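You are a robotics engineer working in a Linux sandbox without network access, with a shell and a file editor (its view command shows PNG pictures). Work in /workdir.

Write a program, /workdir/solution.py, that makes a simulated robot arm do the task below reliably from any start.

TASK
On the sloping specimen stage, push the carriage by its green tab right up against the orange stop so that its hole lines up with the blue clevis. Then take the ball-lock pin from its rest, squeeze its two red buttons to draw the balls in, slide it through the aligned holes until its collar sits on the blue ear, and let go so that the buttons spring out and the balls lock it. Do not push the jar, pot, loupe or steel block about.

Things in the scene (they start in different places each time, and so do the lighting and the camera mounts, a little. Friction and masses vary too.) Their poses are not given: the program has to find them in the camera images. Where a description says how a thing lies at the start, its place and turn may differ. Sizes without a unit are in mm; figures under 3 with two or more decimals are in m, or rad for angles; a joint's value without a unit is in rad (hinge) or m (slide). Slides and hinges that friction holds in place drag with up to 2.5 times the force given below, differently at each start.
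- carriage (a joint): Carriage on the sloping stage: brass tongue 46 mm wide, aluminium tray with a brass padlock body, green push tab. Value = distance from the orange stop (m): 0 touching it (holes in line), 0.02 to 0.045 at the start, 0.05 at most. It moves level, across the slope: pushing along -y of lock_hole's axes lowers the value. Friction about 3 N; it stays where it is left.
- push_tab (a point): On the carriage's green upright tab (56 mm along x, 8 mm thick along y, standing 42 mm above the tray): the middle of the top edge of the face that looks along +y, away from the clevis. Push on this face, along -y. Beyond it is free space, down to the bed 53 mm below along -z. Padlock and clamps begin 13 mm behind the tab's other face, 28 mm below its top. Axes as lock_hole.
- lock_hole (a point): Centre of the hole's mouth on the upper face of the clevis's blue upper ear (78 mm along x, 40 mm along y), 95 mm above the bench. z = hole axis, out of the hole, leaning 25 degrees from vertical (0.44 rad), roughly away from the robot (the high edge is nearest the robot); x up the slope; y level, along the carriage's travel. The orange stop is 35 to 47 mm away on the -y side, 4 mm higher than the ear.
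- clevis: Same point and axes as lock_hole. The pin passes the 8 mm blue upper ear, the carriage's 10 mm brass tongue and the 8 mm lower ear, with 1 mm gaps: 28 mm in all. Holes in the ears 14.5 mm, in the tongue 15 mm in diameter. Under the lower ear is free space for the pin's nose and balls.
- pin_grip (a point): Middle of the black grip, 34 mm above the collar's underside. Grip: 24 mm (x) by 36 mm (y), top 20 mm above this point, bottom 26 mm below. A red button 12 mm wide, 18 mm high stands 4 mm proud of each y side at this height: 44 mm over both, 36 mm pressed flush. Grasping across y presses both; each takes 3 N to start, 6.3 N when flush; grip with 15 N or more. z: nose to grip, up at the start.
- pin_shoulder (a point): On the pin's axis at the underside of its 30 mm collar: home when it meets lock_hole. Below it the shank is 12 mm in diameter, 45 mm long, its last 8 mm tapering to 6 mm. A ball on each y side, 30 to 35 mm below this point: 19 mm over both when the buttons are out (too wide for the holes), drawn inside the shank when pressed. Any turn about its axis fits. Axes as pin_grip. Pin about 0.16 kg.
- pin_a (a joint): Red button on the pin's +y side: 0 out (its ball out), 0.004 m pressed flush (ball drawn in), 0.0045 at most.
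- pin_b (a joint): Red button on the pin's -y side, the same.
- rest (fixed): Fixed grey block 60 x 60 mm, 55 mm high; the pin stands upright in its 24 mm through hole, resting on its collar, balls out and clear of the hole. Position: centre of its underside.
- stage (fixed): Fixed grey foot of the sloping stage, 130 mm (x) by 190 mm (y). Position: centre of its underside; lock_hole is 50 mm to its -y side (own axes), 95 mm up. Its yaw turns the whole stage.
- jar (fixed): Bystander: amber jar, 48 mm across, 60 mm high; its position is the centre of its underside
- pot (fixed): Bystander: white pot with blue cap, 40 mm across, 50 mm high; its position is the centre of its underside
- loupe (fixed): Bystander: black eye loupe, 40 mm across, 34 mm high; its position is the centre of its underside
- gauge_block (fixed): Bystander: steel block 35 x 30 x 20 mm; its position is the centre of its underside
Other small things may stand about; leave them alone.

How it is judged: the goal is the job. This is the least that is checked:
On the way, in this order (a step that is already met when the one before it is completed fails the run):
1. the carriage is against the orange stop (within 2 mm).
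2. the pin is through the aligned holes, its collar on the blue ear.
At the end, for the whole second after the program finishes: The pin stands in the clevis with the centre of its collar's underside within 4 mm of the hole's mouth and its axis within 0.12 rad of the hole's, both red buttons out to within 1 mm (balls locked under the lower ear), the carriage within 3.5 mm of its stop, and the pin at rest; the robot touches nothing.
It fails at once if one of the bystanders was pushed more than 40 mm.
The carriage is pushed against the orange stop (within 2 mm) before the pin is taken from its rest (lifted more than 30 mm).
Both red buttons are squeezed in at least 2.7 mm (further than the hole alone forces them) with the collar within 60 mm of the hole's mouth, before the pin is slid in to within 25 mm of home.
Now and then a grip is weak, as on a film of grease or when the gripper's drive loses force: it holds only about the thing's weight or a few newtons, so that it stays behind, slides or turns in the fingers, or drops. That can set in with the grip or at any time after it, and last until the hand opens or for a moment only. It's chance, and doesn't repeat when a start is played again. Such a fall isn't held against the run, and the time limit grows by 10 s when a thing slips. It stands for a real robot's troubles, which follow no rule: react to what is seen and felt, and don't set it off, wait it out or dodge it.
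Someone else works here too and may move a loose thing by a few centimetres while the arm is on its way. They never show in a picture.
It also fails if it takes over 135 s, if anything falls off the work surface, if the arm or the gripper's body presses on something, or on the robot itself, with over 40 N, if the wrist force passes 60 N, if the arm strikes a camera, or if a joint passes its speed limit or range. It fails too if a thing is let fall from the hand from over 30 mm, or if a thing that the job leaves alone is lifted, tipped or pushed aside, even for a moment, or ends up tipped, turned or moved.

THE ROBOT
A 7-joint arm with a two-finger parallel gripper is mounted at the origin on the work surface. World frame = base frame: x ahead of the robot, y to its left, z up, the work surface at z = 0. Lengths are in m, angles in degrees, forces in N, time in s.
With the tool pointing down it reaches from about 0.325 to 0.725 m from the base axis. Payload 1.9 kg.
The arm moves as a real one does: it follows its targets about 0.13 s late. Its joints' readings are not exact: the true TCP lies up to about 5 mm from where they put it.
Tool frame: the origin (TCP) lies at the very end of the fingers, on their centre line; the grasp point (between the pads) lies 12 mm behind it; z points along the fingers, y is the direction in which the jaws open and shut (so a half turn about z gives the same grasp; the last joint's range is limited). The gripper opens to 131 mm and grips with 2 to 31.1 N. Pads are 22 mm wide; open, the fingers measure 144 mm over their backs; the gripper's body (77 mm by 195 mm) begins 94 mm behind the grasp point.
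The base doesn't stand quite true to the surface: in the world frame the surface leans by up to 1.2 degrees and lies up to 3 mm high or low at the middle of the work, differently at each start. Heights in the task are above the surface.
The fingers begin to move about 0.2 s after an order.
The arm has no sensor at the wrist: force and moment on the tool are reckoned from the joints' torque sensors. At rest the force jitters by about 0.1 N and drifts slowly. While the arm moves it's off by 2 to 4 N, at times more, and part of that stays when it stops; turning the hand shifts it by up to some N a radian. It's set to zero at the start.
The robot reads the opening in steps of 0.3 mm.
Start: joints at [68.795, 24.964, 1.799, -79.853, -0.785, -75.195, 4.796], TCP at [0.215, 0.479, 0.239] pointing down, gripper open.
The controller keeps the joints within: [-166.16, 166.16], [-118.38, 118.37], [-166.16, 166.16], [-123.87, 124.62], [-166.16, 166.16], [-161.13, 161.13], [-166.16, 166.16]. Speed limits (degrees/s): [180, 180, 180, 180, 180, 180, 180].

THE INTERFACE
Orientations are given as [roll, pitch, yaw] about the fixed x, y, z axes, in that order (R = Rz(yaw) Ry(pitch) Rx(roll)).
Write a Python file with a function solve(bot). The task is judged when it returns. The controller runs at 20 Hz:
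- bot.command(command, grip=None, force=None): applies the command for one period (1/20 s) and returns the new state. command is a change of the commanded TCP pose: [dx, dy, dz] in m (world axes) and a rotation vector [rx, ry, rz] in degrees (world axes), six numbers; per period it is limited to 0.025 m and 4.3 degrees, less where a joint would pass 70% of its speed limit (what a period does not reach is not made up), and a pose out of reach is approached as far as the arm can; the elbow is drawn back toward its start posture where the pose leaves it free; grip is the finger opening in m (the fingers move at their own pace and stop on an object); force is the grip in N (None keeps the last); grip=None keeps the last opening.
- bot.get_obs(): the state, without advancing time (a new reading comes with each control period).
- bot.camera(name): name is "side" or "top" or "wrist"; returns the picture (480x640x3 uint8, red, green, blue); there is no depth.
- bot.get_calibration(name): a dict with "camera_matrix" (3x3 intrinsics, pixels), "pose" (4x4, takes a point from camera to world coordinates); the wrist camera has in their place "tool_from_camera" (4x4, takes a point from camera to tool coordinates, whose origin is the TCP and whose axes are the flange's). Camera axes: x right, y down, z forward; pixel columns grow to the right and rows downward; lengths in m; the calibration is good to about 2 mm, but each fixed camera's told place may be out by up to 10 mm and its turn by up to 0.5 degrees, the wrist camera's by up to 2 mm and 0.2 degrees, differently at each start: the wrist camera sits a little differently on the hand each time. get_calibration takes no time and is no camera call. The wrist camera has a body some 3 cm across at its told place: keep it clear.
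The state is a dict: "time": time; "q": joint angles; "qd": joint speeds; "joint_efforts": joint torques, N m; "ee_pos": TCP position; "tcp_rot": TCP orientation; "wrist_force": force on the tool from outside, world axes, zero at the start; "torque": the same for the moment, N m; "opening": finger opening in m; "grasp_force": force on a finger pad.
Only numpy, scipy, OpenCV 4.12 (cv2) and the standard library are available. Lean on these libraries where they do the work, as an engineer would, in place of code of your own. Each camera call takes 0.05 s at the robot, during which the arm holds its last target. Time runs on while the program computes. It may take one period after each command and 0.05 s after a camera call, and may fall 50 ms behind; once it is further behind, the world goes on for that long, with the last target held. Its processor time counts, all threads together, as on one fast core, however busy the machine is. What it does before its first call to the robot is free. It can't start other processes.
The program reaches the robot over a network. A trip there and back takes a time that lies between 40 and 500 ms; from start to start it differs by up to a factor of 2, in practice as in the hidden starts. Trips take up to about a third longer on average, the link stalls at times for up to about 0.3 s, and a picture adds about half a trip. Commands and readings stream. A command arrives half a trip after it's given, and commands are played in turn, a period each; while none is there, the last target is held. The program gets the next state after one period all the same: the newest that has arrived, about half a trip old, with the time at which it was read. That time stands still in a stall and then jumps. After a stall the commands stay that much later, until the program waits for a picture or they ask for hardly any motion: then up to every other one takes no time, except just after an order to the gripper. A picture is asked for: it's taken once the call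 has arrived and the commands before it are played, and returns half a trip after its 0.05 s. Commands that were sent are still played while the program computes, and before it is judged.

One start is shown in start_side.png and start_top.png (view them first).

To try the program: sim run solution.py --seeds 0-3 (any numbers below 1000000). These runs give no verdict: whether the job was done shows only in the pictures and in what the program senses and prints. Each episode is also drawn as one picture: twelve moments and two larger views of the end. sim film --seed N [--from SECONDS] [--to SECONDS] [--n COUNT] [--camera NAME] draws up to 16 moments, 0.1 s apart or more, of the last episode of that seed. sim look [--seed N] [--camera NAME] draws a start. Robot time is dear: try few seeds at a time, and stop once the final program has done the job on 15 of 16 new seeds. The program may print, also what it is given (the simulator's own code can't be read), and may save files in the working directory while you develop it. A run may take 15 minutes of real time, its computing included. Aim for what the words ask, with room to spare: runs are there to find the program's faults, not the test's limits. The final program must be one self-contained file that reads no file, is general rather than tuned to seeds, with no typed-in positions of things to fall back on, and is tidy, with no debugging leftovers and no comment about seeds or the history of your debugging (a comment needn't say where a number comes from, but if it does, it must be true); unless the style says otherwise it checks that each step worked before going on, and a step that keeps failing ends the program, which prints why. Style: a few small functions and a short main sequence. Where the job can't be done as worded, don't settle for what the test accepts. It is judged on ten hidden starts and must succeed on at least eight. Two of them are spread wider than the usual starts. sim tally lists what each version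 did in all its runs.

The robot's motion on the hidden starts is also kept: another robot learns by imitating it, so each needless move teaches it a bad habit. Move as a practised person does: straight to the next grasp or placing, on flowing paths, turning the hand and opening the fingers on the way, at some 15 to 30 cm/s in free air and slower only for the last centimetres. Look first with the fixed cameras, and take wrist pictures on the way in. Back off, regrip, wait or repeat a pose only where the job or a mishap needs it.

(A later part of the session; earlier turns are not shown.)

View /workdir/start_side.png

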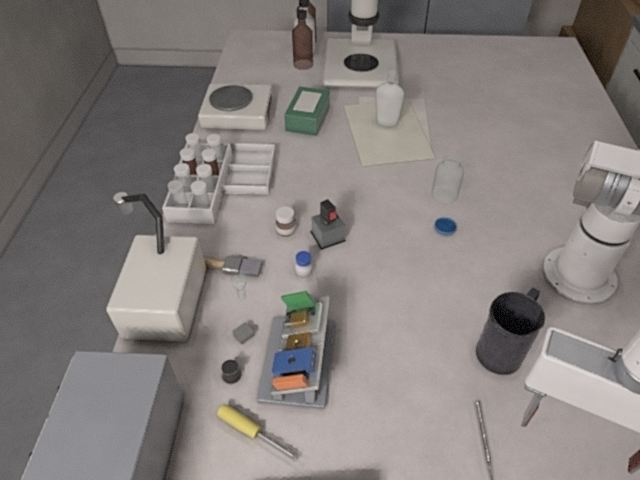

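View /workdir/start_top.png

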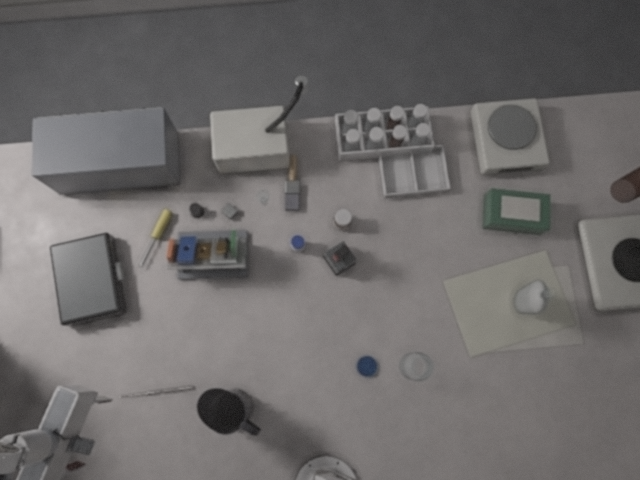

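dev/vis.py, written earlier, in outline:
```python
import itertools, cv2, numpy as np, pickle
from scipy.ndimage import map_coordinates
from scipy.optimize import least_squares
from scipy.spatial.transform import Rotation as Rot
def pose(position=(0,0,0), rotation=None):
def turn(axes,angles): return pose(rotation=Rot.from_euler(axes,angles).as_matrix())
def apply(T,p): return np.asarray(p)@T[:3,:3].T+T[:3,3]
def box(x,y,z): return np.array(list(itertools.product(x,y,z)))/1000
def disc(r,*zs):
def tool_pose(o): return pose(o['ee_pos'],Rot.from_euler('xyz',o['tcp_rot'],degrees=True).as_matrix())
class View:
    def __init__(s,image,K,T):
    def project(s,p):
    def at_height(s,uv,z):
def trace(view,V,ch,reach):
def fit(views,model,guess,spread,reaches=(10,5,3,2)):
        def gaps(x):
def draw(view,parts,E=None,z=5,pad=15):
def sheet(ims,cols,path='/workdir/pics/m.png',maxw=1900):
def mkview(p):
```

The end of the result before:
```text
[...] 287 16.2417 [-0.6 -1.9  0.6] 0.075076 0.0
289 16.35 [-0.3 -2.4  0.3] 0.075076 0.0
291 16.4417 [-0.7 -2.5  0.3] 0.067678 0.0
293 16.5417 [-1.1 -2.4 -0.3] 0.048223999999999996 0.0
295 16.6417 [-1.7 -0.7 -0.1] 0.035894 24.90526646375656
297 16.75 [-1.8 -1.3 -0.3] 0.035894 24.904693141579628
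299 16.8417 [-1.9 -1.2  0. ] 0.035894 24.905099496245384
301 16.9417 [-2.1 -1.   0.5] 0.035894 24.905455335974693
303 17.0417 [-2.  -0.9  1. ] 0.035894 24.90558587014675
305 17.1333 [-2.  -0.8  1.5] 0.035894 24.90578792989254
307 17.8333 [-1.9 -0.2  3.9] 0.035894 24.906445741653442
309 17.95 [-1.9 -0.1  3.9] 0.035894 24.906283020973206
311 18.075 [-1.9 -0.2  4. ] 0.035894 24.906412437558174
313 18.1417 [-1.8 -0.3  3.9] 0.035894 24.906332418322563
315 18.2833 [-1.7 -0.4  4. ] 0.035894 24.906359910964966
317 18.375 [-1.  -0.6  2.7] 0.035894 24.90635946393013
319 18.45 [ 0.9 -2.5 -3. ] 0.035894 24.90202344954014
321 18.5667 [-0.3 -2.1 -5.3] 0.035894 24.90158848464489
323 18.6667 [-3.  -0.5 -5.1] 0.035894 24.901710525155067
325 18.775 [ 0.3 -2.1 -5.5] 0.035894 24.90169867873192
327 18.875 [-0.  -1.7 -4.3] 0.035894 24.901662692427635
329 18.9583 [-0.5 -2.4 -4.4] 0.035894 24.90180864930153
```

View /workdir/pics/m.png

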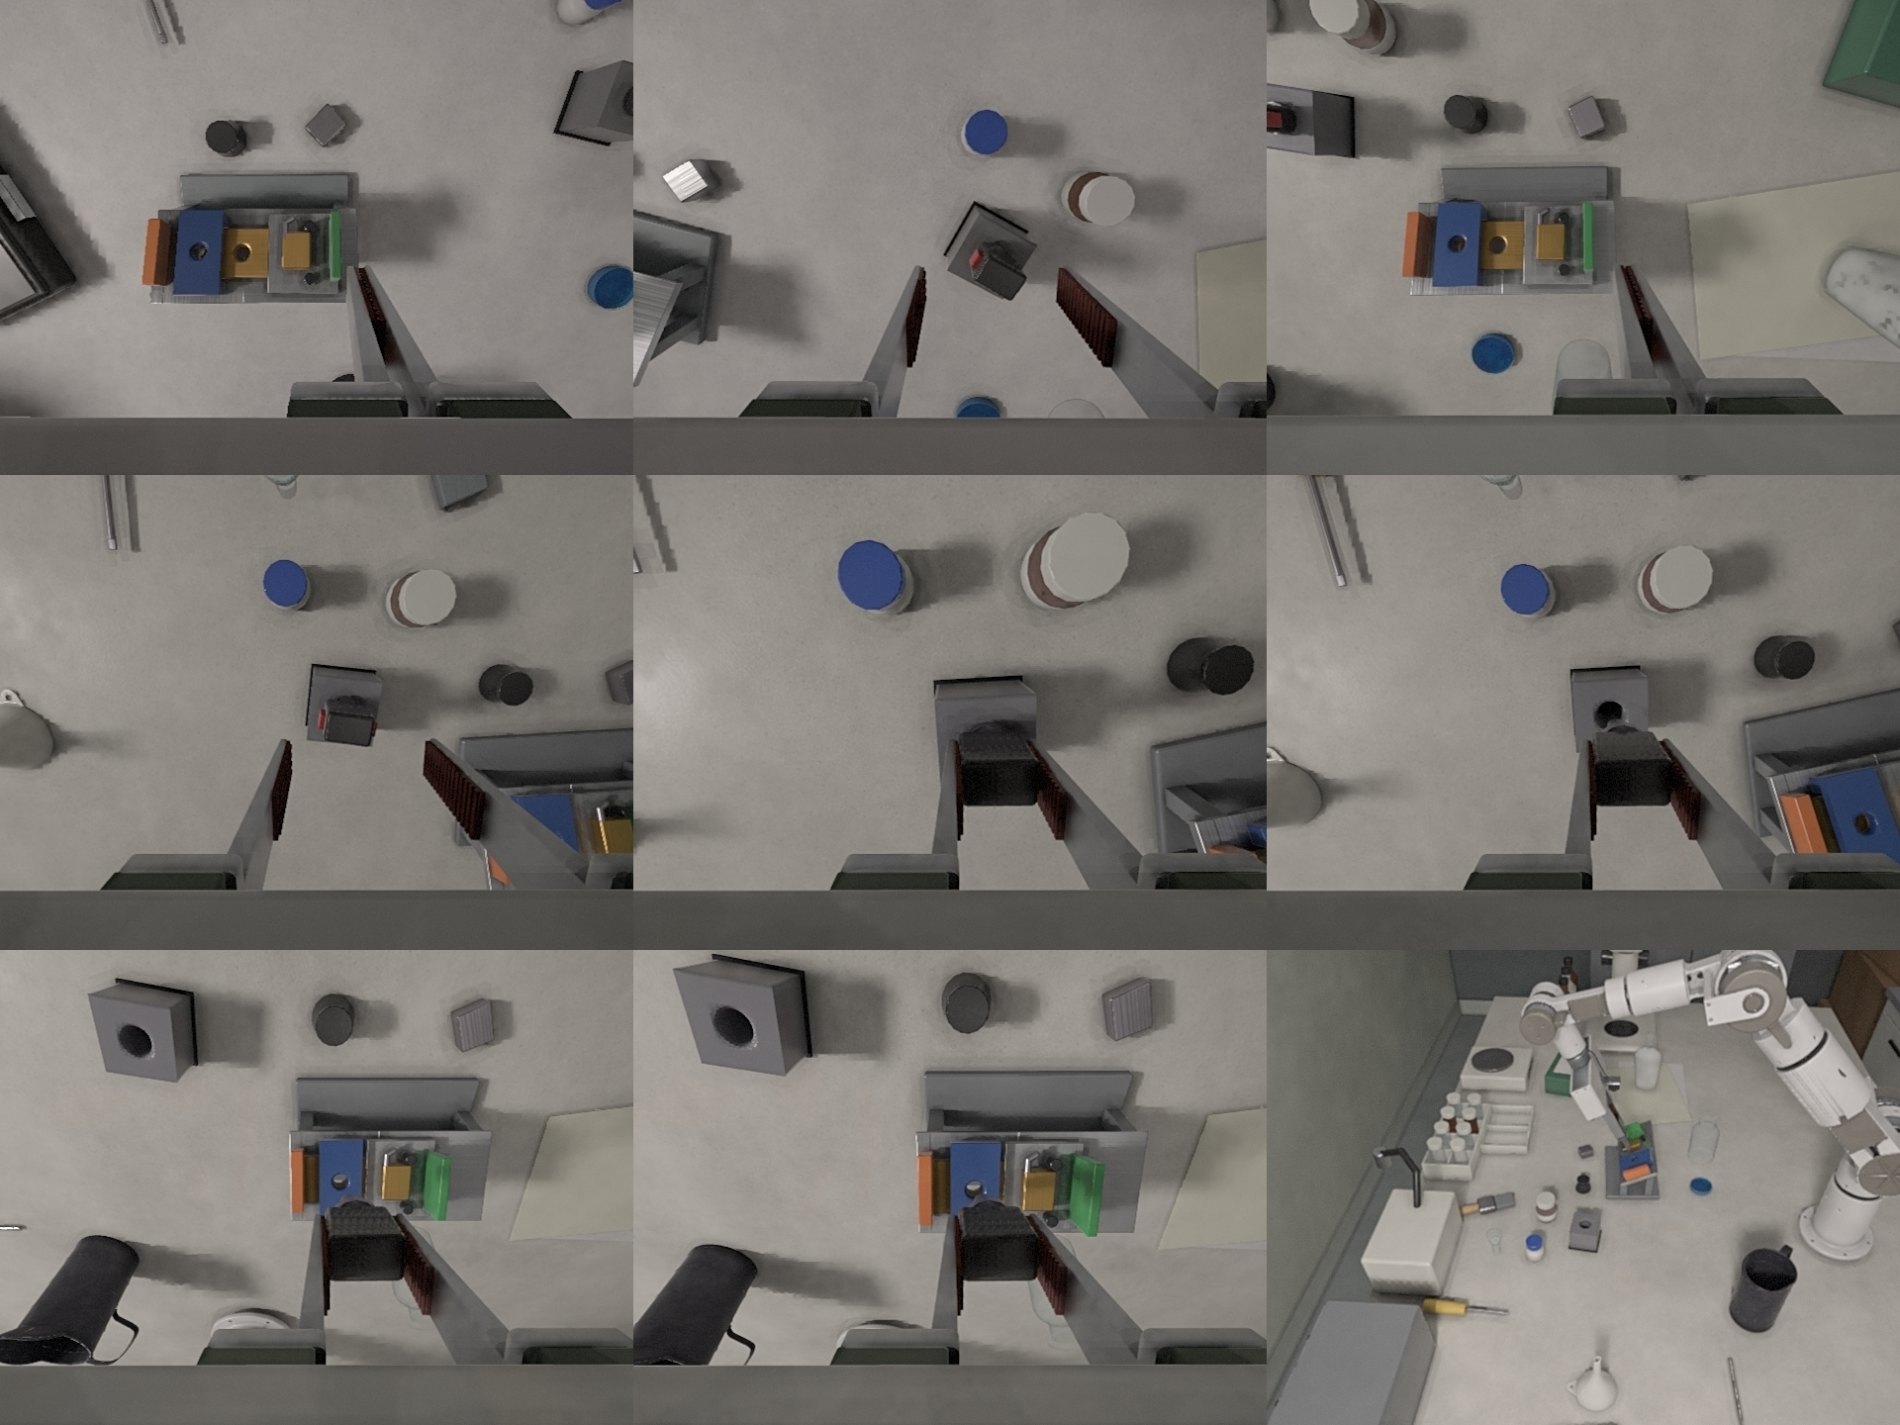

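```bash
cd /workdir/dev; python3 - <<'E'
from vis import *
d=pickle.load(open(f'/workdir/data/r1.pkl','rb'))
g=lambda a:(255*(a/255.)**.6).astype(np.uint8)
ims=[g(cv2.resize(p['im'][170:370,270:480,::-1],None,fx=4.5,fy=4.5,interpolation=cv2.INTER_CUBIC)) for p in d['pics'][3:7]]
sheet(ims,2)
E
```

View /workdir/pics/m.png

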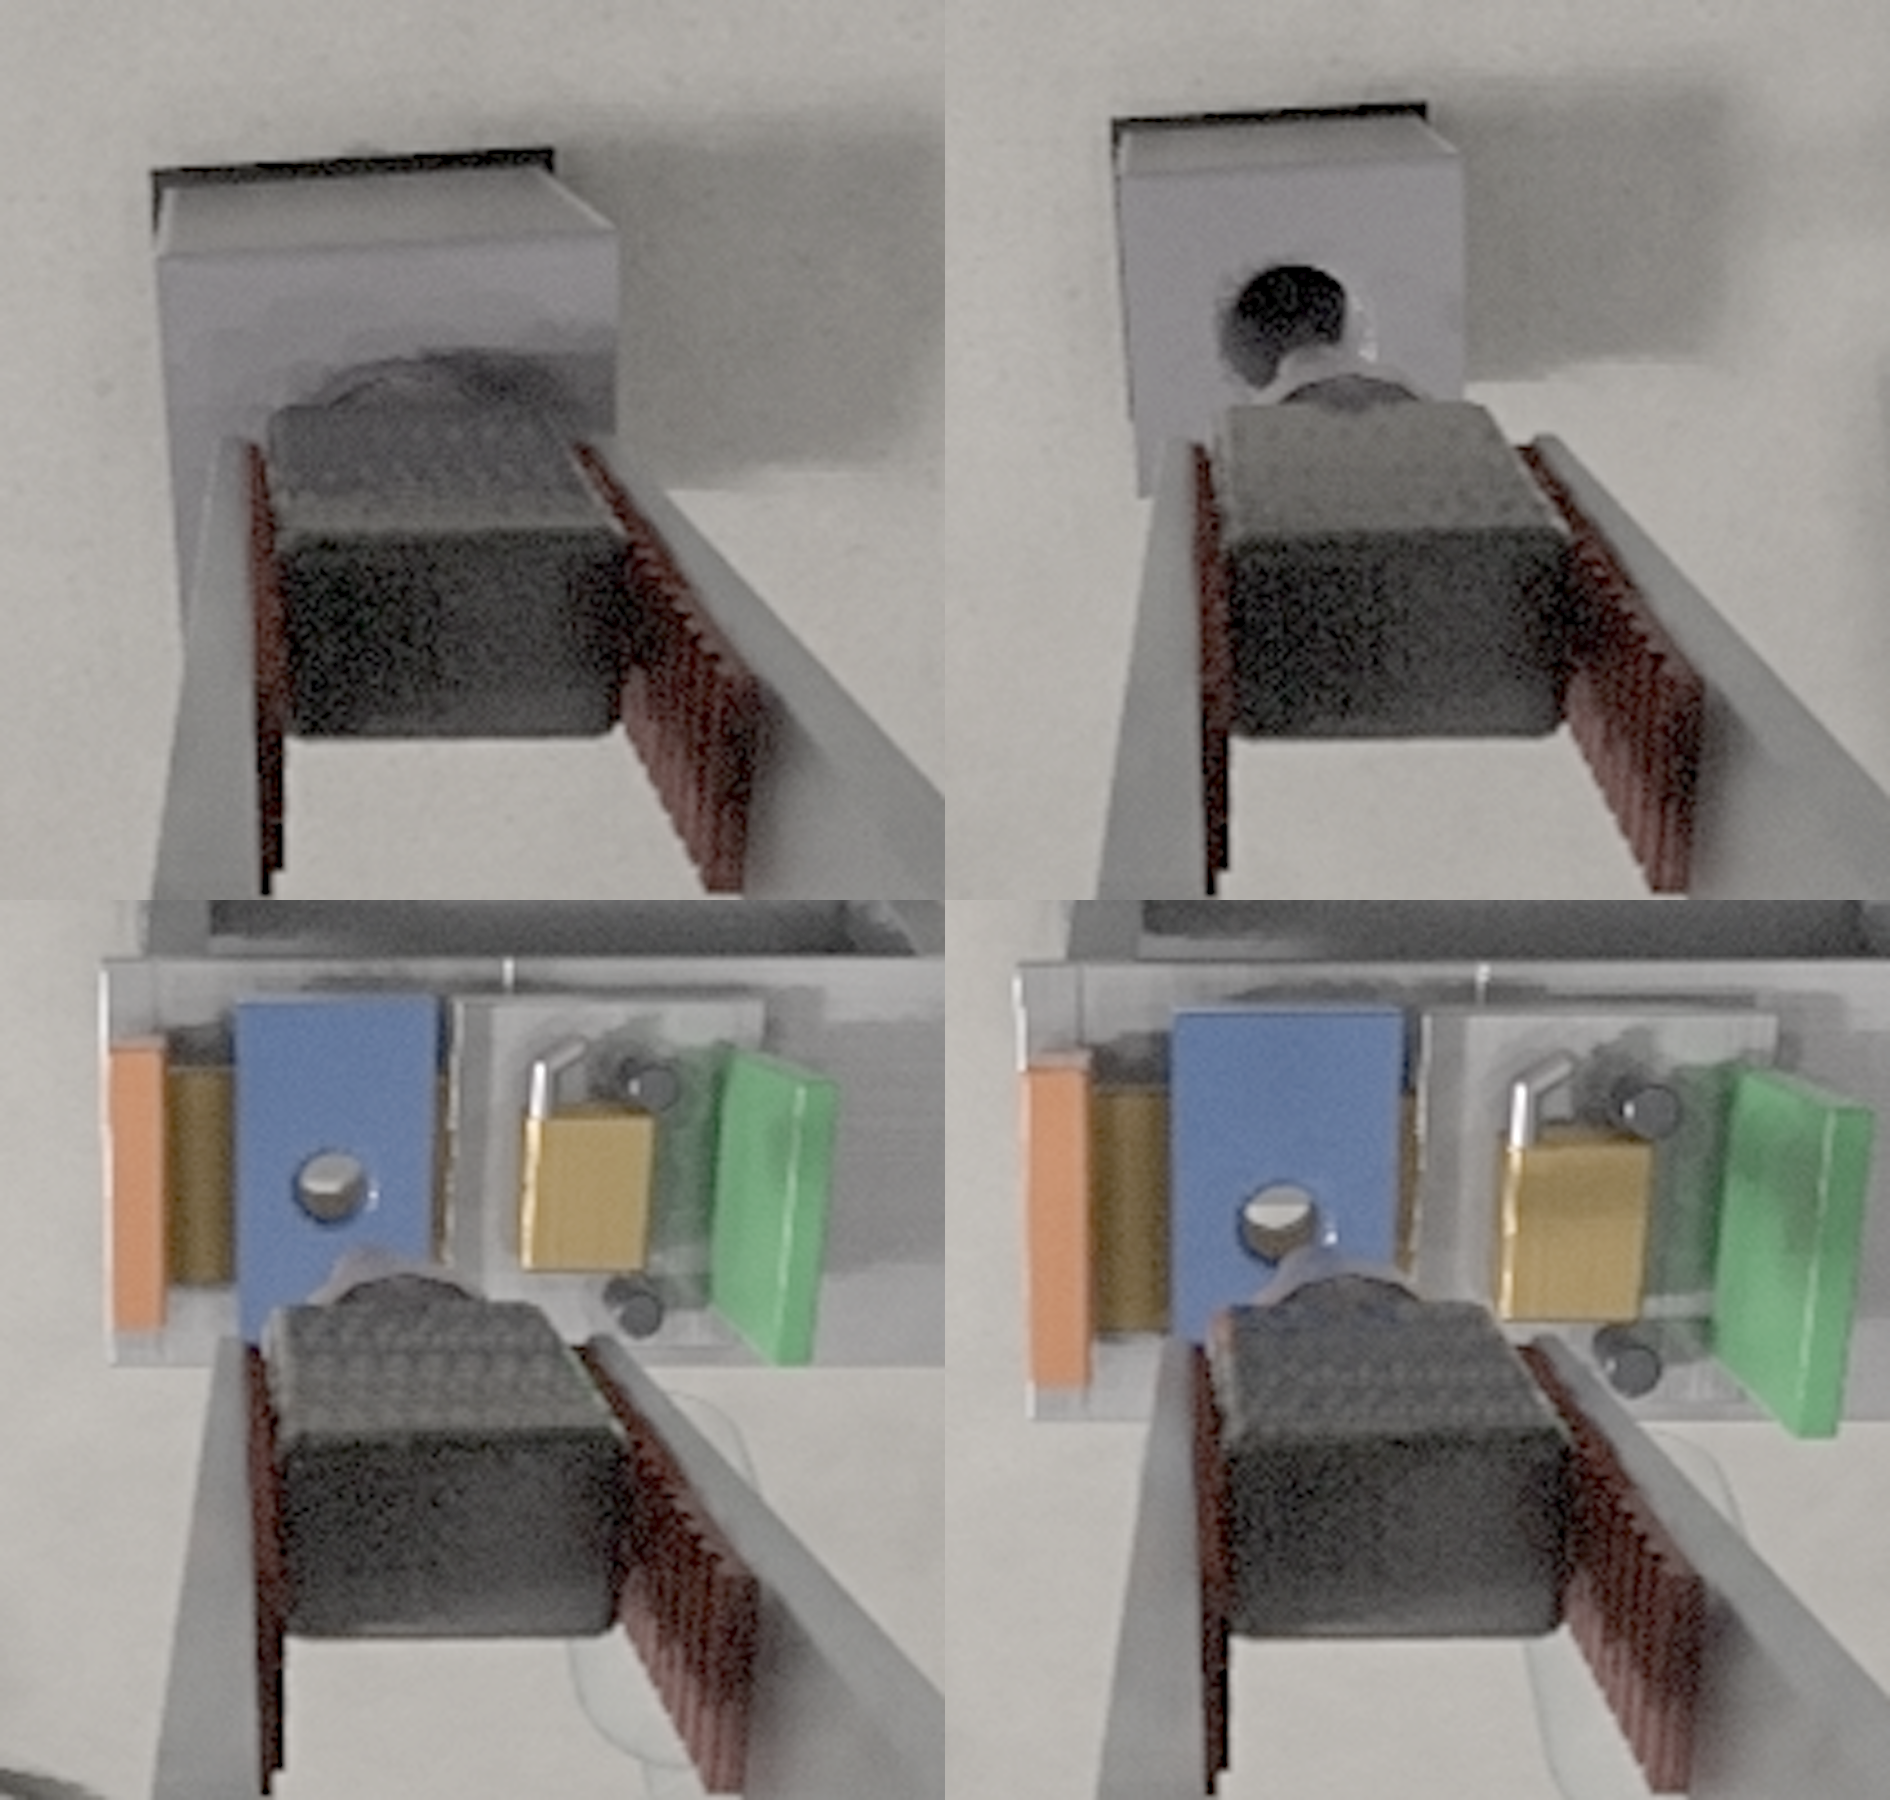

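```bash
cd /workdir/dev; cat > wire.py <<'E'
import itertools
import cv2
import numpy as np
from scipy.optimize import differential_evolution
from scipy.spatial.transform import Rotation

MM = 0.001
SLOPE = 0.44
RED, ORANGE, GREEN, BLUE, BLACK = range(5)


def frame(x=0.0, y=0.0, z=0.0, yaw=0.0, pitch=0.0, roll=0.0):
    """The 4x4 pose at a place and turn; arrays give a stack of poses."""
    values = np.stack(np.broadcast_arrays(x, y, z, yaw, pitch, roll), axis=-1)
    pose = np.zeros(values.shape[:-1] + (4, 4)) + np.eye(4)
    pose[..., :3, 3] = values[..., :3]
    pose[..., :3, :3] = Rotation.from_euler("ZYX", values[..., 3:]).as_matrix()
    return pose


def prism(corners, low, high, step, smooth=False):
    """Edge samples (point, direction, both faces' normals, smooth) of an upright prism; sizes in mm."""
    corners = np.c_[corners, np.zeros(len(corners))]
    up, sides = np.array([0, 0, 1.0]), np.roll(corners, -1, axis=0) - corners
    out = np.cross(sides, up)
    rows = []
    for i, corner in enumerate(corners):
        for start, run, normals, outline_only in (
                (corner + high * up, sides[i], (out[i], up), 0),
                (corner + low * up, sides[i], (out[i], -up), 0),
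                (corner + low * up, (high - low) * up, (out[i], out[i - 1]), smooth)):
            count = int(np.ceil(np.linalg.norm(run) / step))
            rows += [[(start + run * (k + 0.5) / count) * MM, run / np.linalg.norm(run), *normals,
                      [outline_only] * 3] for k in range(count)]
    return np.array(rows)


def block(x, y, z, step):
    return prism([(x[0], y[0]), (x[1], y[0]), (x[1], y[1]), (x[0], y[1])], *z, step)


def cylinder(radius, z, step):
    angles = np.linspace(0, 2 * np.pi, 16, endpoint=False)
    return prism(radius * np.c_[np.cos(angles), np.sin(angles)], *z, step, smooth=True)


def spots(x, y, z):
    return np.array(list(itertools.product(x, y, z))) * MM


class View:
    def __init__(self, image, matrix, pose):
        self.raw = image
        self.matrix, self.pose = matrix, pose
        rgb = image.astype(np.float32) / np.float32(np.median(image[:400:8, ::8], axis=(0, 1)))
        root = cv2.GaussianBlur(np.sqrt(rgb), (0, 0), 0.6)
        gx, gy = cv2.Scharr(root, -1, 1, 0, scale=1 / 32), cv2.Scharr(root, -1, 0, 1, scale=1 / 32)
        total = np.ones((1, 3))
        self.tensor = cv2.merge([cv2.transform(a * b, total) for a, b in ((gx, gx), (gx, gy), (gy, gy))])
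        r, g, b = cv2.split(cv2.GaussianBlur(rgb, (0, 0), 1.0))
        grey = (r + g + b) / 3
        tints = (r - g - 2 * abs(g - b), r - g - abs(g - b) * .3, g - np.maximum(r, b), b - r)
        self.colour = [np.clip(t / (grey + 0.3) * 4, 0, 1) for t in tints] + [np.clip(1.6 - 2 * grey, 0, 1)]

    def project(self, poses, points):
        """Pixel columns and rows of points given in the frames poses."""
        m = (self.matrix @ (np.linalg.inv(self.pose) @ poses)[..., :3, :]).astype(np.float32)
        p = m[..., :3] @ points.T.astype(np.float32) + m[..., 3:]
        return p[..., 0, :] / p[..., 2, :], p[..., 1, :] / p[..., 2, :]

    def at_height(self, pixel, z):
        ray = self.pose[:3, :3] @ np.linalg.solve(self.matrix, [*pixel, 1])
        return self.pose[:3, 3] + ray * (z - self.pose[2, 3]) / ray[2]


class Shape:
    def __init__(self, edges, patches, solid=None):
        self.edges, self.patches, self.solid = np.concatenate(edges).astype(np.float32), patches, solid

    def unhidden(self, eye, points):
        if self.solid is None:
            return np.ones((len(eye), len(points)), bool)
        near, far = 0.004, 1.0
        for k, (low, high) in enumerate(self.solid):
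            run = eye[:, k, None] - points[:, k] + 1e-9
            a, b = (low * MM - points[:, k]) / run, (high * MM - points[:, k]) / run
            near, far = np.maximum(near, np.minimum(a, b)), np.minimum(far, np.maximum(a, b))
        return near > far

    def seen(self, view, poses):
        eye = ((view.pose[:3, 3] - poses[:, :3, 3])[:, None] @ poses[:, :3, :3])[:, 0].astype(np.float32)
        point, _, first, second, smooth = self.edges.transpose(1, 0, 2)
        facing = sum(eye @ n.T > (point * n).sum(1) for n in (first, second))
        return eye, ((facing == 1) | (facing == 2) & (smooth[:, 0] == 0)) & self.unhidden(eye, point)

    def match(self, view, poses):
        eye, seen = self.seen(view, poses)
        point, run = self.edges[:, 0], self.edges[:, 1]
        u, v = view.project(poses, point)
        du, dv = np.subtract(view.project(poses, point + run * MM), (u, v))
        xx, xy, yy = cv2.split(cv2.remap(view.tensor, u, v, cv2.INTER_LINEAR))
        across = (xx * dv * dv - 2 * xy * du * dv + yy * du * du) / (du * du + dv * dv + 1e-9)
        edge = np.sqrt(np.maximum(across - .5*(xx + yy - across), 0))
        score = ((edge / (edge + 0.05) - 0.15) * seen).sum(1) / len(point) * 2
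        for colour, weight, points in self.patches:
            found = cv2.remap(view.colour[colour], *view.project(poses, points), cv2.INTER_LINEAR)
            score += weight * ((found - .3) * self.unhidden(eye, points)).mean(1)
        return score


def search(score, guess, reach, effort=1):
    guess = np.asarray(guess, float)
    best = differential_evolution(lambda x: -score(x), np.c_[guess - reach, guess + reach], popsize=10 * effort, maxiter=40,
                                  mutation=(0.3, 0.8), recombination=0.9, tol=0.002, polish=False, rng=0,
                                  vectorized=True, updating="deferred")
    return best.x, -best.fun


CLEVIS = Shape([block((-39, 39), (-20, 20), (-8, 0), 5), block((-29.6, 29.6), (-46.6, -35.4), (-20, 4), 6), cylinder(7.25, (-1, -1), 5)[::2]],
               [(BLUE, 0.4, spots((-36, -18, 18, 36), (-17, 17), (0,))), (ORANGE, 0.2, spots((-26, 0, 26), (-44, -38), (4,)))])
TAB = Shape([block((-27.6, 27.6), (-7.6, -.4), (-9, 33), 6)], [(GREEN, 0.4, spots((-24, -8, 8, 24), (-6, -2), (33,)))])
GRIP = ((-11.5, 11.5), (-17.5, 17.5), (-26, 20))
BODY = [block(*GRIP, 3), cylinder(15, (-34, -27), 8), cylinder(6, (-71, -34), 8)]
PIN = Shape(BODY + [block((-6, 6), (-22, 22), (-9, 9), 5)],
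            [(RED, 0.6, spots((-4, 0, 4), (-20.5, 20.5), (-6, 0, 7))),
             (BLACK, 0.3, spots((-9, 0, 9), (-15, -5, 5, 15), (20,)))], GRIP)
HELD = Shape(BODY, [(BLACK, 0.3, spots((-9, 0, 9), (-15, -5, 5, 15), (20,)))], GRIP)
E
cat > util.py <<'E'
import pickle,cv2,numpy as np,time
from scipy.spatial.transform import Rotation
from vis import sheet,tool_pose
np.set_printoptions(suppress=True,precision=1,linewidth=200)
def load(n): return pickle.load(open(f'/workdir/data/{n}.pkl','rb'))
def mk(View,p):
    c=p['cal'];v=View(p['im'],c['camera_matrix'],c['pose'] if 'pose' in c else tool_pose(p['o'])@c['tool_from_camera']);v.raw=p['im'];return v
def show(view,items,z=4,pad=15):
    L=[]
    for sh,T in items:
        seen=sh.seen(view,T[None])[1][0];e=sh.edges[seen]
        L.append(np.stack([np.c_[view.project(T,e[:,0]+s*e[:,1]*.0008)] for s in (-1,1)],1))
    L=np.concatenate(L);px=L.reshape(-1,2)
    lo=np.clip(px.min(0)-pad,0,[600,440]).astype(int);hi=np.clip(px.max(0)+pad,lo+20,[640,480]).astype(int)
    im=cv2.resize(view.raw[lo[1]:hi[1],lo[0]:hi[0],::-1],None,fx=z,fy=z,interpolation=cv2.INTER_CUBIC);im=(255*(im/255.)**.7).astype(np.uint8)
    cv2.polylines(im,list(np.round(((L-lo+.5)*z-.5)*16).astype(np.int32)),False,(0,255,255),1,cv2.LINE_AA,4)
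    return im
E
cat > t3.py <<'E'
from wire import *
from util import *
import wire
lock=lambda x:frame(*x[:3],x[3]+np.pi,-SLOPE)
rng=np.random.default_rng(0)
ims=[]
for n,x0,idx in (('e0',[.471,.289,.102,-.33,.112],(2,3,4)),('e1',[.419,-.228,.098,.315,.132],(2,3,4)),('r0',[.495,.296,.1,-.28,.127],(1,)),('r1',[.46,-.131,.093,.06,.124],(1,5,6))):
    P=load(n)['pics']
    for i in idx:
        t=time.time();v=mk(View,P[i]);t1=time.time()
        if i>4: x0[4]=.09
        for r in range(3):
            t2=time.time()
            x,q=search(lambda x:CLEVIS.match(v,lock(x)),x0[:4]+rng.uniform(-1,1,4)*[.004,.004,.004,.04],[.01,.01,.012,.12])
            y,q2=search(lambda y:TAB.match(v,lock(x)@frame(y=y[0],z=y[1])),[.11,0],[.035,.003])
            print(n,i,x*[1e3,1e3,1e3,57.3],y*1e3,round(q,2),round(q2,2),round(t1-t,3),round(time.time()-t2,2))
        ims.append(show(v,[(CLEVIS,lock(x)),(TAB,lock(x)@frame(y=y[0],z=y[1]))],3))
sheet(ims,3)
ims=[]
for n,x0,idx in (('e0',[.446,-.077,.095],(5,6)),('e1',[.506,.187,.093],(5,6)),('r0',[.51,-.12,.093],(2,)),('r1',[.57,.05,.088],(2,))):
    P=load(n)['pics']
    for i in idx:
        v=mk(View,P[i])
        for r in range(3):
            t2=time.time()
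            x,q=search(lambda x:PIN.match(v,frame(*x)),np.r_[x0,0]+rng.uniform(-1,1,4)*[.004,.004,.004,.04],[.025,.025,.012,1.57],2)
            print(n,i,x*[1e3,1e3,1e3,57.3],round(q,2),round(time.time()-t2,2))
        ims.append(show(v,[(PIN,frame(*x))],5))
P=load('r1')['pics']
for i in (3,4,5,6):
    v=mk(View,P[i]);T=tool_pose(P[i]['o']);f=lambda x:T@frame(*x[:3],0,x[3],np.pi)
    for r in range(3):
        t2=time.time()
        x,q=search(lambda x:HELD.match(v,f(x)),np.r_[0,0,-.016,0]+rng.uniform(-1,1,4)*[.002,.001,.002,.04],[.01,.004,.012,.3],1)
        print(i,x*[1e3,1e3,1e3,57.3],'nose',(np.linalg.inv(T)@f(x)@[0,0,-.079,1])[:3]*1e3,round(q,2),round(time.time()-t2,2))
    ims.append(show(v,[(HELD,f(x))],4))
sheet(ims,4,'/workdir/pics/m1.png')
E
python3 t3.py
```

View /workdir/pics/m.png

View /workdir/pics/m1.png

```text
e0 2 [471.6 289.4 101.6 -19. ] [112.8  -2.8] 1.21 0.83 0.024 0.03
e0 2 [471.7 289.  102.3 -19.1] [112.3  -2.7] 1.21 0.83 0.024 0.02
e0 2 [471.6 289.2 101.6 -19.2] [112.4  -1.9] 1.21 0.83 0.024 0.02
e0 3 [471.9 290.4 102.4 -19.3] [111.1   0.7] 1.08 0.91 0.017 0.02
e0 3 [471.8 290.4 102.  -19.3] [111.8  -0.1] 1.08 0.91 0.017 0.02
e0 3 [471.4 290.2 101.5 -18.4] [113.6  -2.8] 1.07 0.91 0.017 0.02
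e0 4 [470.  290.4 104.  -17.4] [108.   3.] 1.12 0.74 0.011 0.02
e0 4 [470.3 290.4 104.4 -17.4] [107.8   3. ] 1.12 0.75 0.011 0.02
e0 4 [470.4 290.4 104.4 -17.3] [107.9   3. ] 1.12 0.72 0.011 0.02
e1 2 [ 417.9 -227.9   97.4   17.1] [130.6   2.7] 1.18 0.51 0.012 0.02
e1 2 [ 417.9 -228.    97.4   17.1] [130.5   2.7] 1.18 0.5 0.012 0.02
e1 2 [ 417.9 -228.    97.4   17.1] [130.4   3. ] 1.18 0.5 0.012 0.02
e1 3 [ 418.9 -227.5   96.    18.3] [131.    0.7] 1.01 0.95 0.011 0.02
e1 3 [ 418.9 -227.4   95.9   18.2] [130.6   1.4] 1.01 0.95 0.011 0.01
e1 3 [ 418.9 -227.6   95.8   18.3] [131.4   0.2] 1.01 0.96 0.011 0.02
e1 4 [ 419.9 -227.6  101.9   17.5] [132.4  -3. ] 0.98 0.79 0.011 0.02
e1 4 [ 419.4 -227.8  101.2   17.5] [132.8  -3. ] 0.98 0.81 0.011 0.02
e1 4 [ 419.8 -227.7  101.6   17.5] [132.4  -3. ] 0.98 0.83 0.011 0.02
r0 1 [494.7 297.7  97.2 -15.9] [129.1  -3. ] 1.22 0.89 0.009 0.02
r0 1 [494.8 297.   98.3 -16.1] [128.2  -2.8] 1.23 0.93 0.009 0.02
r0 1 [494.9 296.6  99.1 -16. ] [127.9  -2.9] 1.23 0.92 0.009 0.02
r1 1 [ 459.7 -130.8   91.2    4. ] [125.1  -3. ] 1.2 0.67 0.012 0.02
r1 1 [ 459.6 -130.7   90.9    3.9] [125.2  -3. ] 1.2 0.69 0.012 0.02
r1 1 [ 458.6 -129.6   88.2    3.8] [126.4  -2.1] 1.2 0.69 0.012 0.02
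r1 5 [ 458.3 -130.1   86.8    3.6] [90.6  3. ] 1.05 0.74 0.011 0.02
r1 5 [ 459.4 -129.9   88.5    3.6] [90.   2.9] 1.05 0.74 0.011 0.02
r1 5 [ 458.3 -130.1   86.7    3.5] [90.6  2.9] 1.05 0.74 0.011 0.02
r1 6 [ 461.4 -129.2   91.5    2.8] [90.5 -0.1] 0.98 0.83 0.01 0.02
r1 6 [ 461.3 -129.2   91.3    2.9] [90.9 -0.9] 0.98 0.83 0.01 0.02
r1 6 [ 461.3 -129.3   92.4    2.9] [90.3 -0.2] 0.98 0.82 0.01 0.02
e0 5 [459.2 -83.5  86.8  39.7] 0.8 0.04
e0 5 [459.1 -83.6  86.6  39.6] 0.8 0.04
e0 5 [459.  -83.6  86.3  39.2] 0.8 0.04
e0 6 [459.2 -83.3  87.6  37.9] 0.77 0.04
e0 6 [459.3 -83.3  88.   37.9] 0.77 0.04
e0 6 [459.5 -83.2  88.9  38. ] 0.77 0.04
e1 5 [511.  190.4  92.5   3.2] 0.71 0.04
e1 5 [510.4 190.3  89.6   3.7] 0.71 0.05
e1 5 [510.5 190.4  89.6   3.4] 0.71 0.04
e1 6 [510.2 190.7  91.2   3.8] 0.69 0.05
e1 6 [510.2 190.7  91.5   3.8] 0.69 0.07
e1 6 [510.2 190.7  91.6   3.9] 0.69 0.06
r0 2 [ 501.8 -143.1   80.3  -30.3] 0.71 0.04
r0 2 [ 503.2 -142.5   84.2  -31. ] 0.7 0.04
r0 2 [ 505.1 -141.3   88.9  -32.3] 0.67 0.06
r1 2 [565.9  47.2  87.2  -7.8] 0.76 0.04
r1 2 [565.1  47.1  84.6  -8.5] 0.76 0.04
r1 2 [565.2  47.   84.9  -7.4] 0.76 0.05
3 [ -8.4  -2.3  -8.2 -12.4] nose [-25.4  -2.3  69. ] 0.54 0.02
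3 [ -1.4  -2.9 -13.1  -0.3] nose [-1.8 -2.9 65.9] 0.54 0.02
3 [  0.7  -2.7 -19.1  -0.6] nose [-0.2 -2.7 59.9] 0.55 0.03
4 [ -2.    0.7 -12.6  -0.4] nose [-2.6  0.7 66.4] 0.58 0.02
4 [  2.2  -2.7 -22.4  -1.7] nose [-0.2 -2.7 56.6] 0.6 0.02
4 [  2.2  -2.7 -22.4  -1.8] nose [-0.3 -2.7 56.6] 0.6 0.02
5 [  3.6  -3.3 -24.3  -4.2] nose [-2.2 -3.3 54.5] 0.58 0.03
5 [-5.9 -2.9 -8.9 -6.8] nose [-15.3  -2.9  69.5] 0.55 0.02
5 [  3.6  -3.3 -24.2  -4.2] nose [-2.2 -3.3 54.6] 0.58 0.03
6 [ -0.9  -0.3 -15.3  -1.1] nose [-2.4 -0.3 63.7] 0.57 0.02
6 [  1.6  -2.  -19.8  -1.7] nose [-0.7 -2.  59.2] 0.56 0.02
6 [  2.8  -3.  -23.   -2.7] nose [-0.9 -3.  55.9] 0.56 0.02
```

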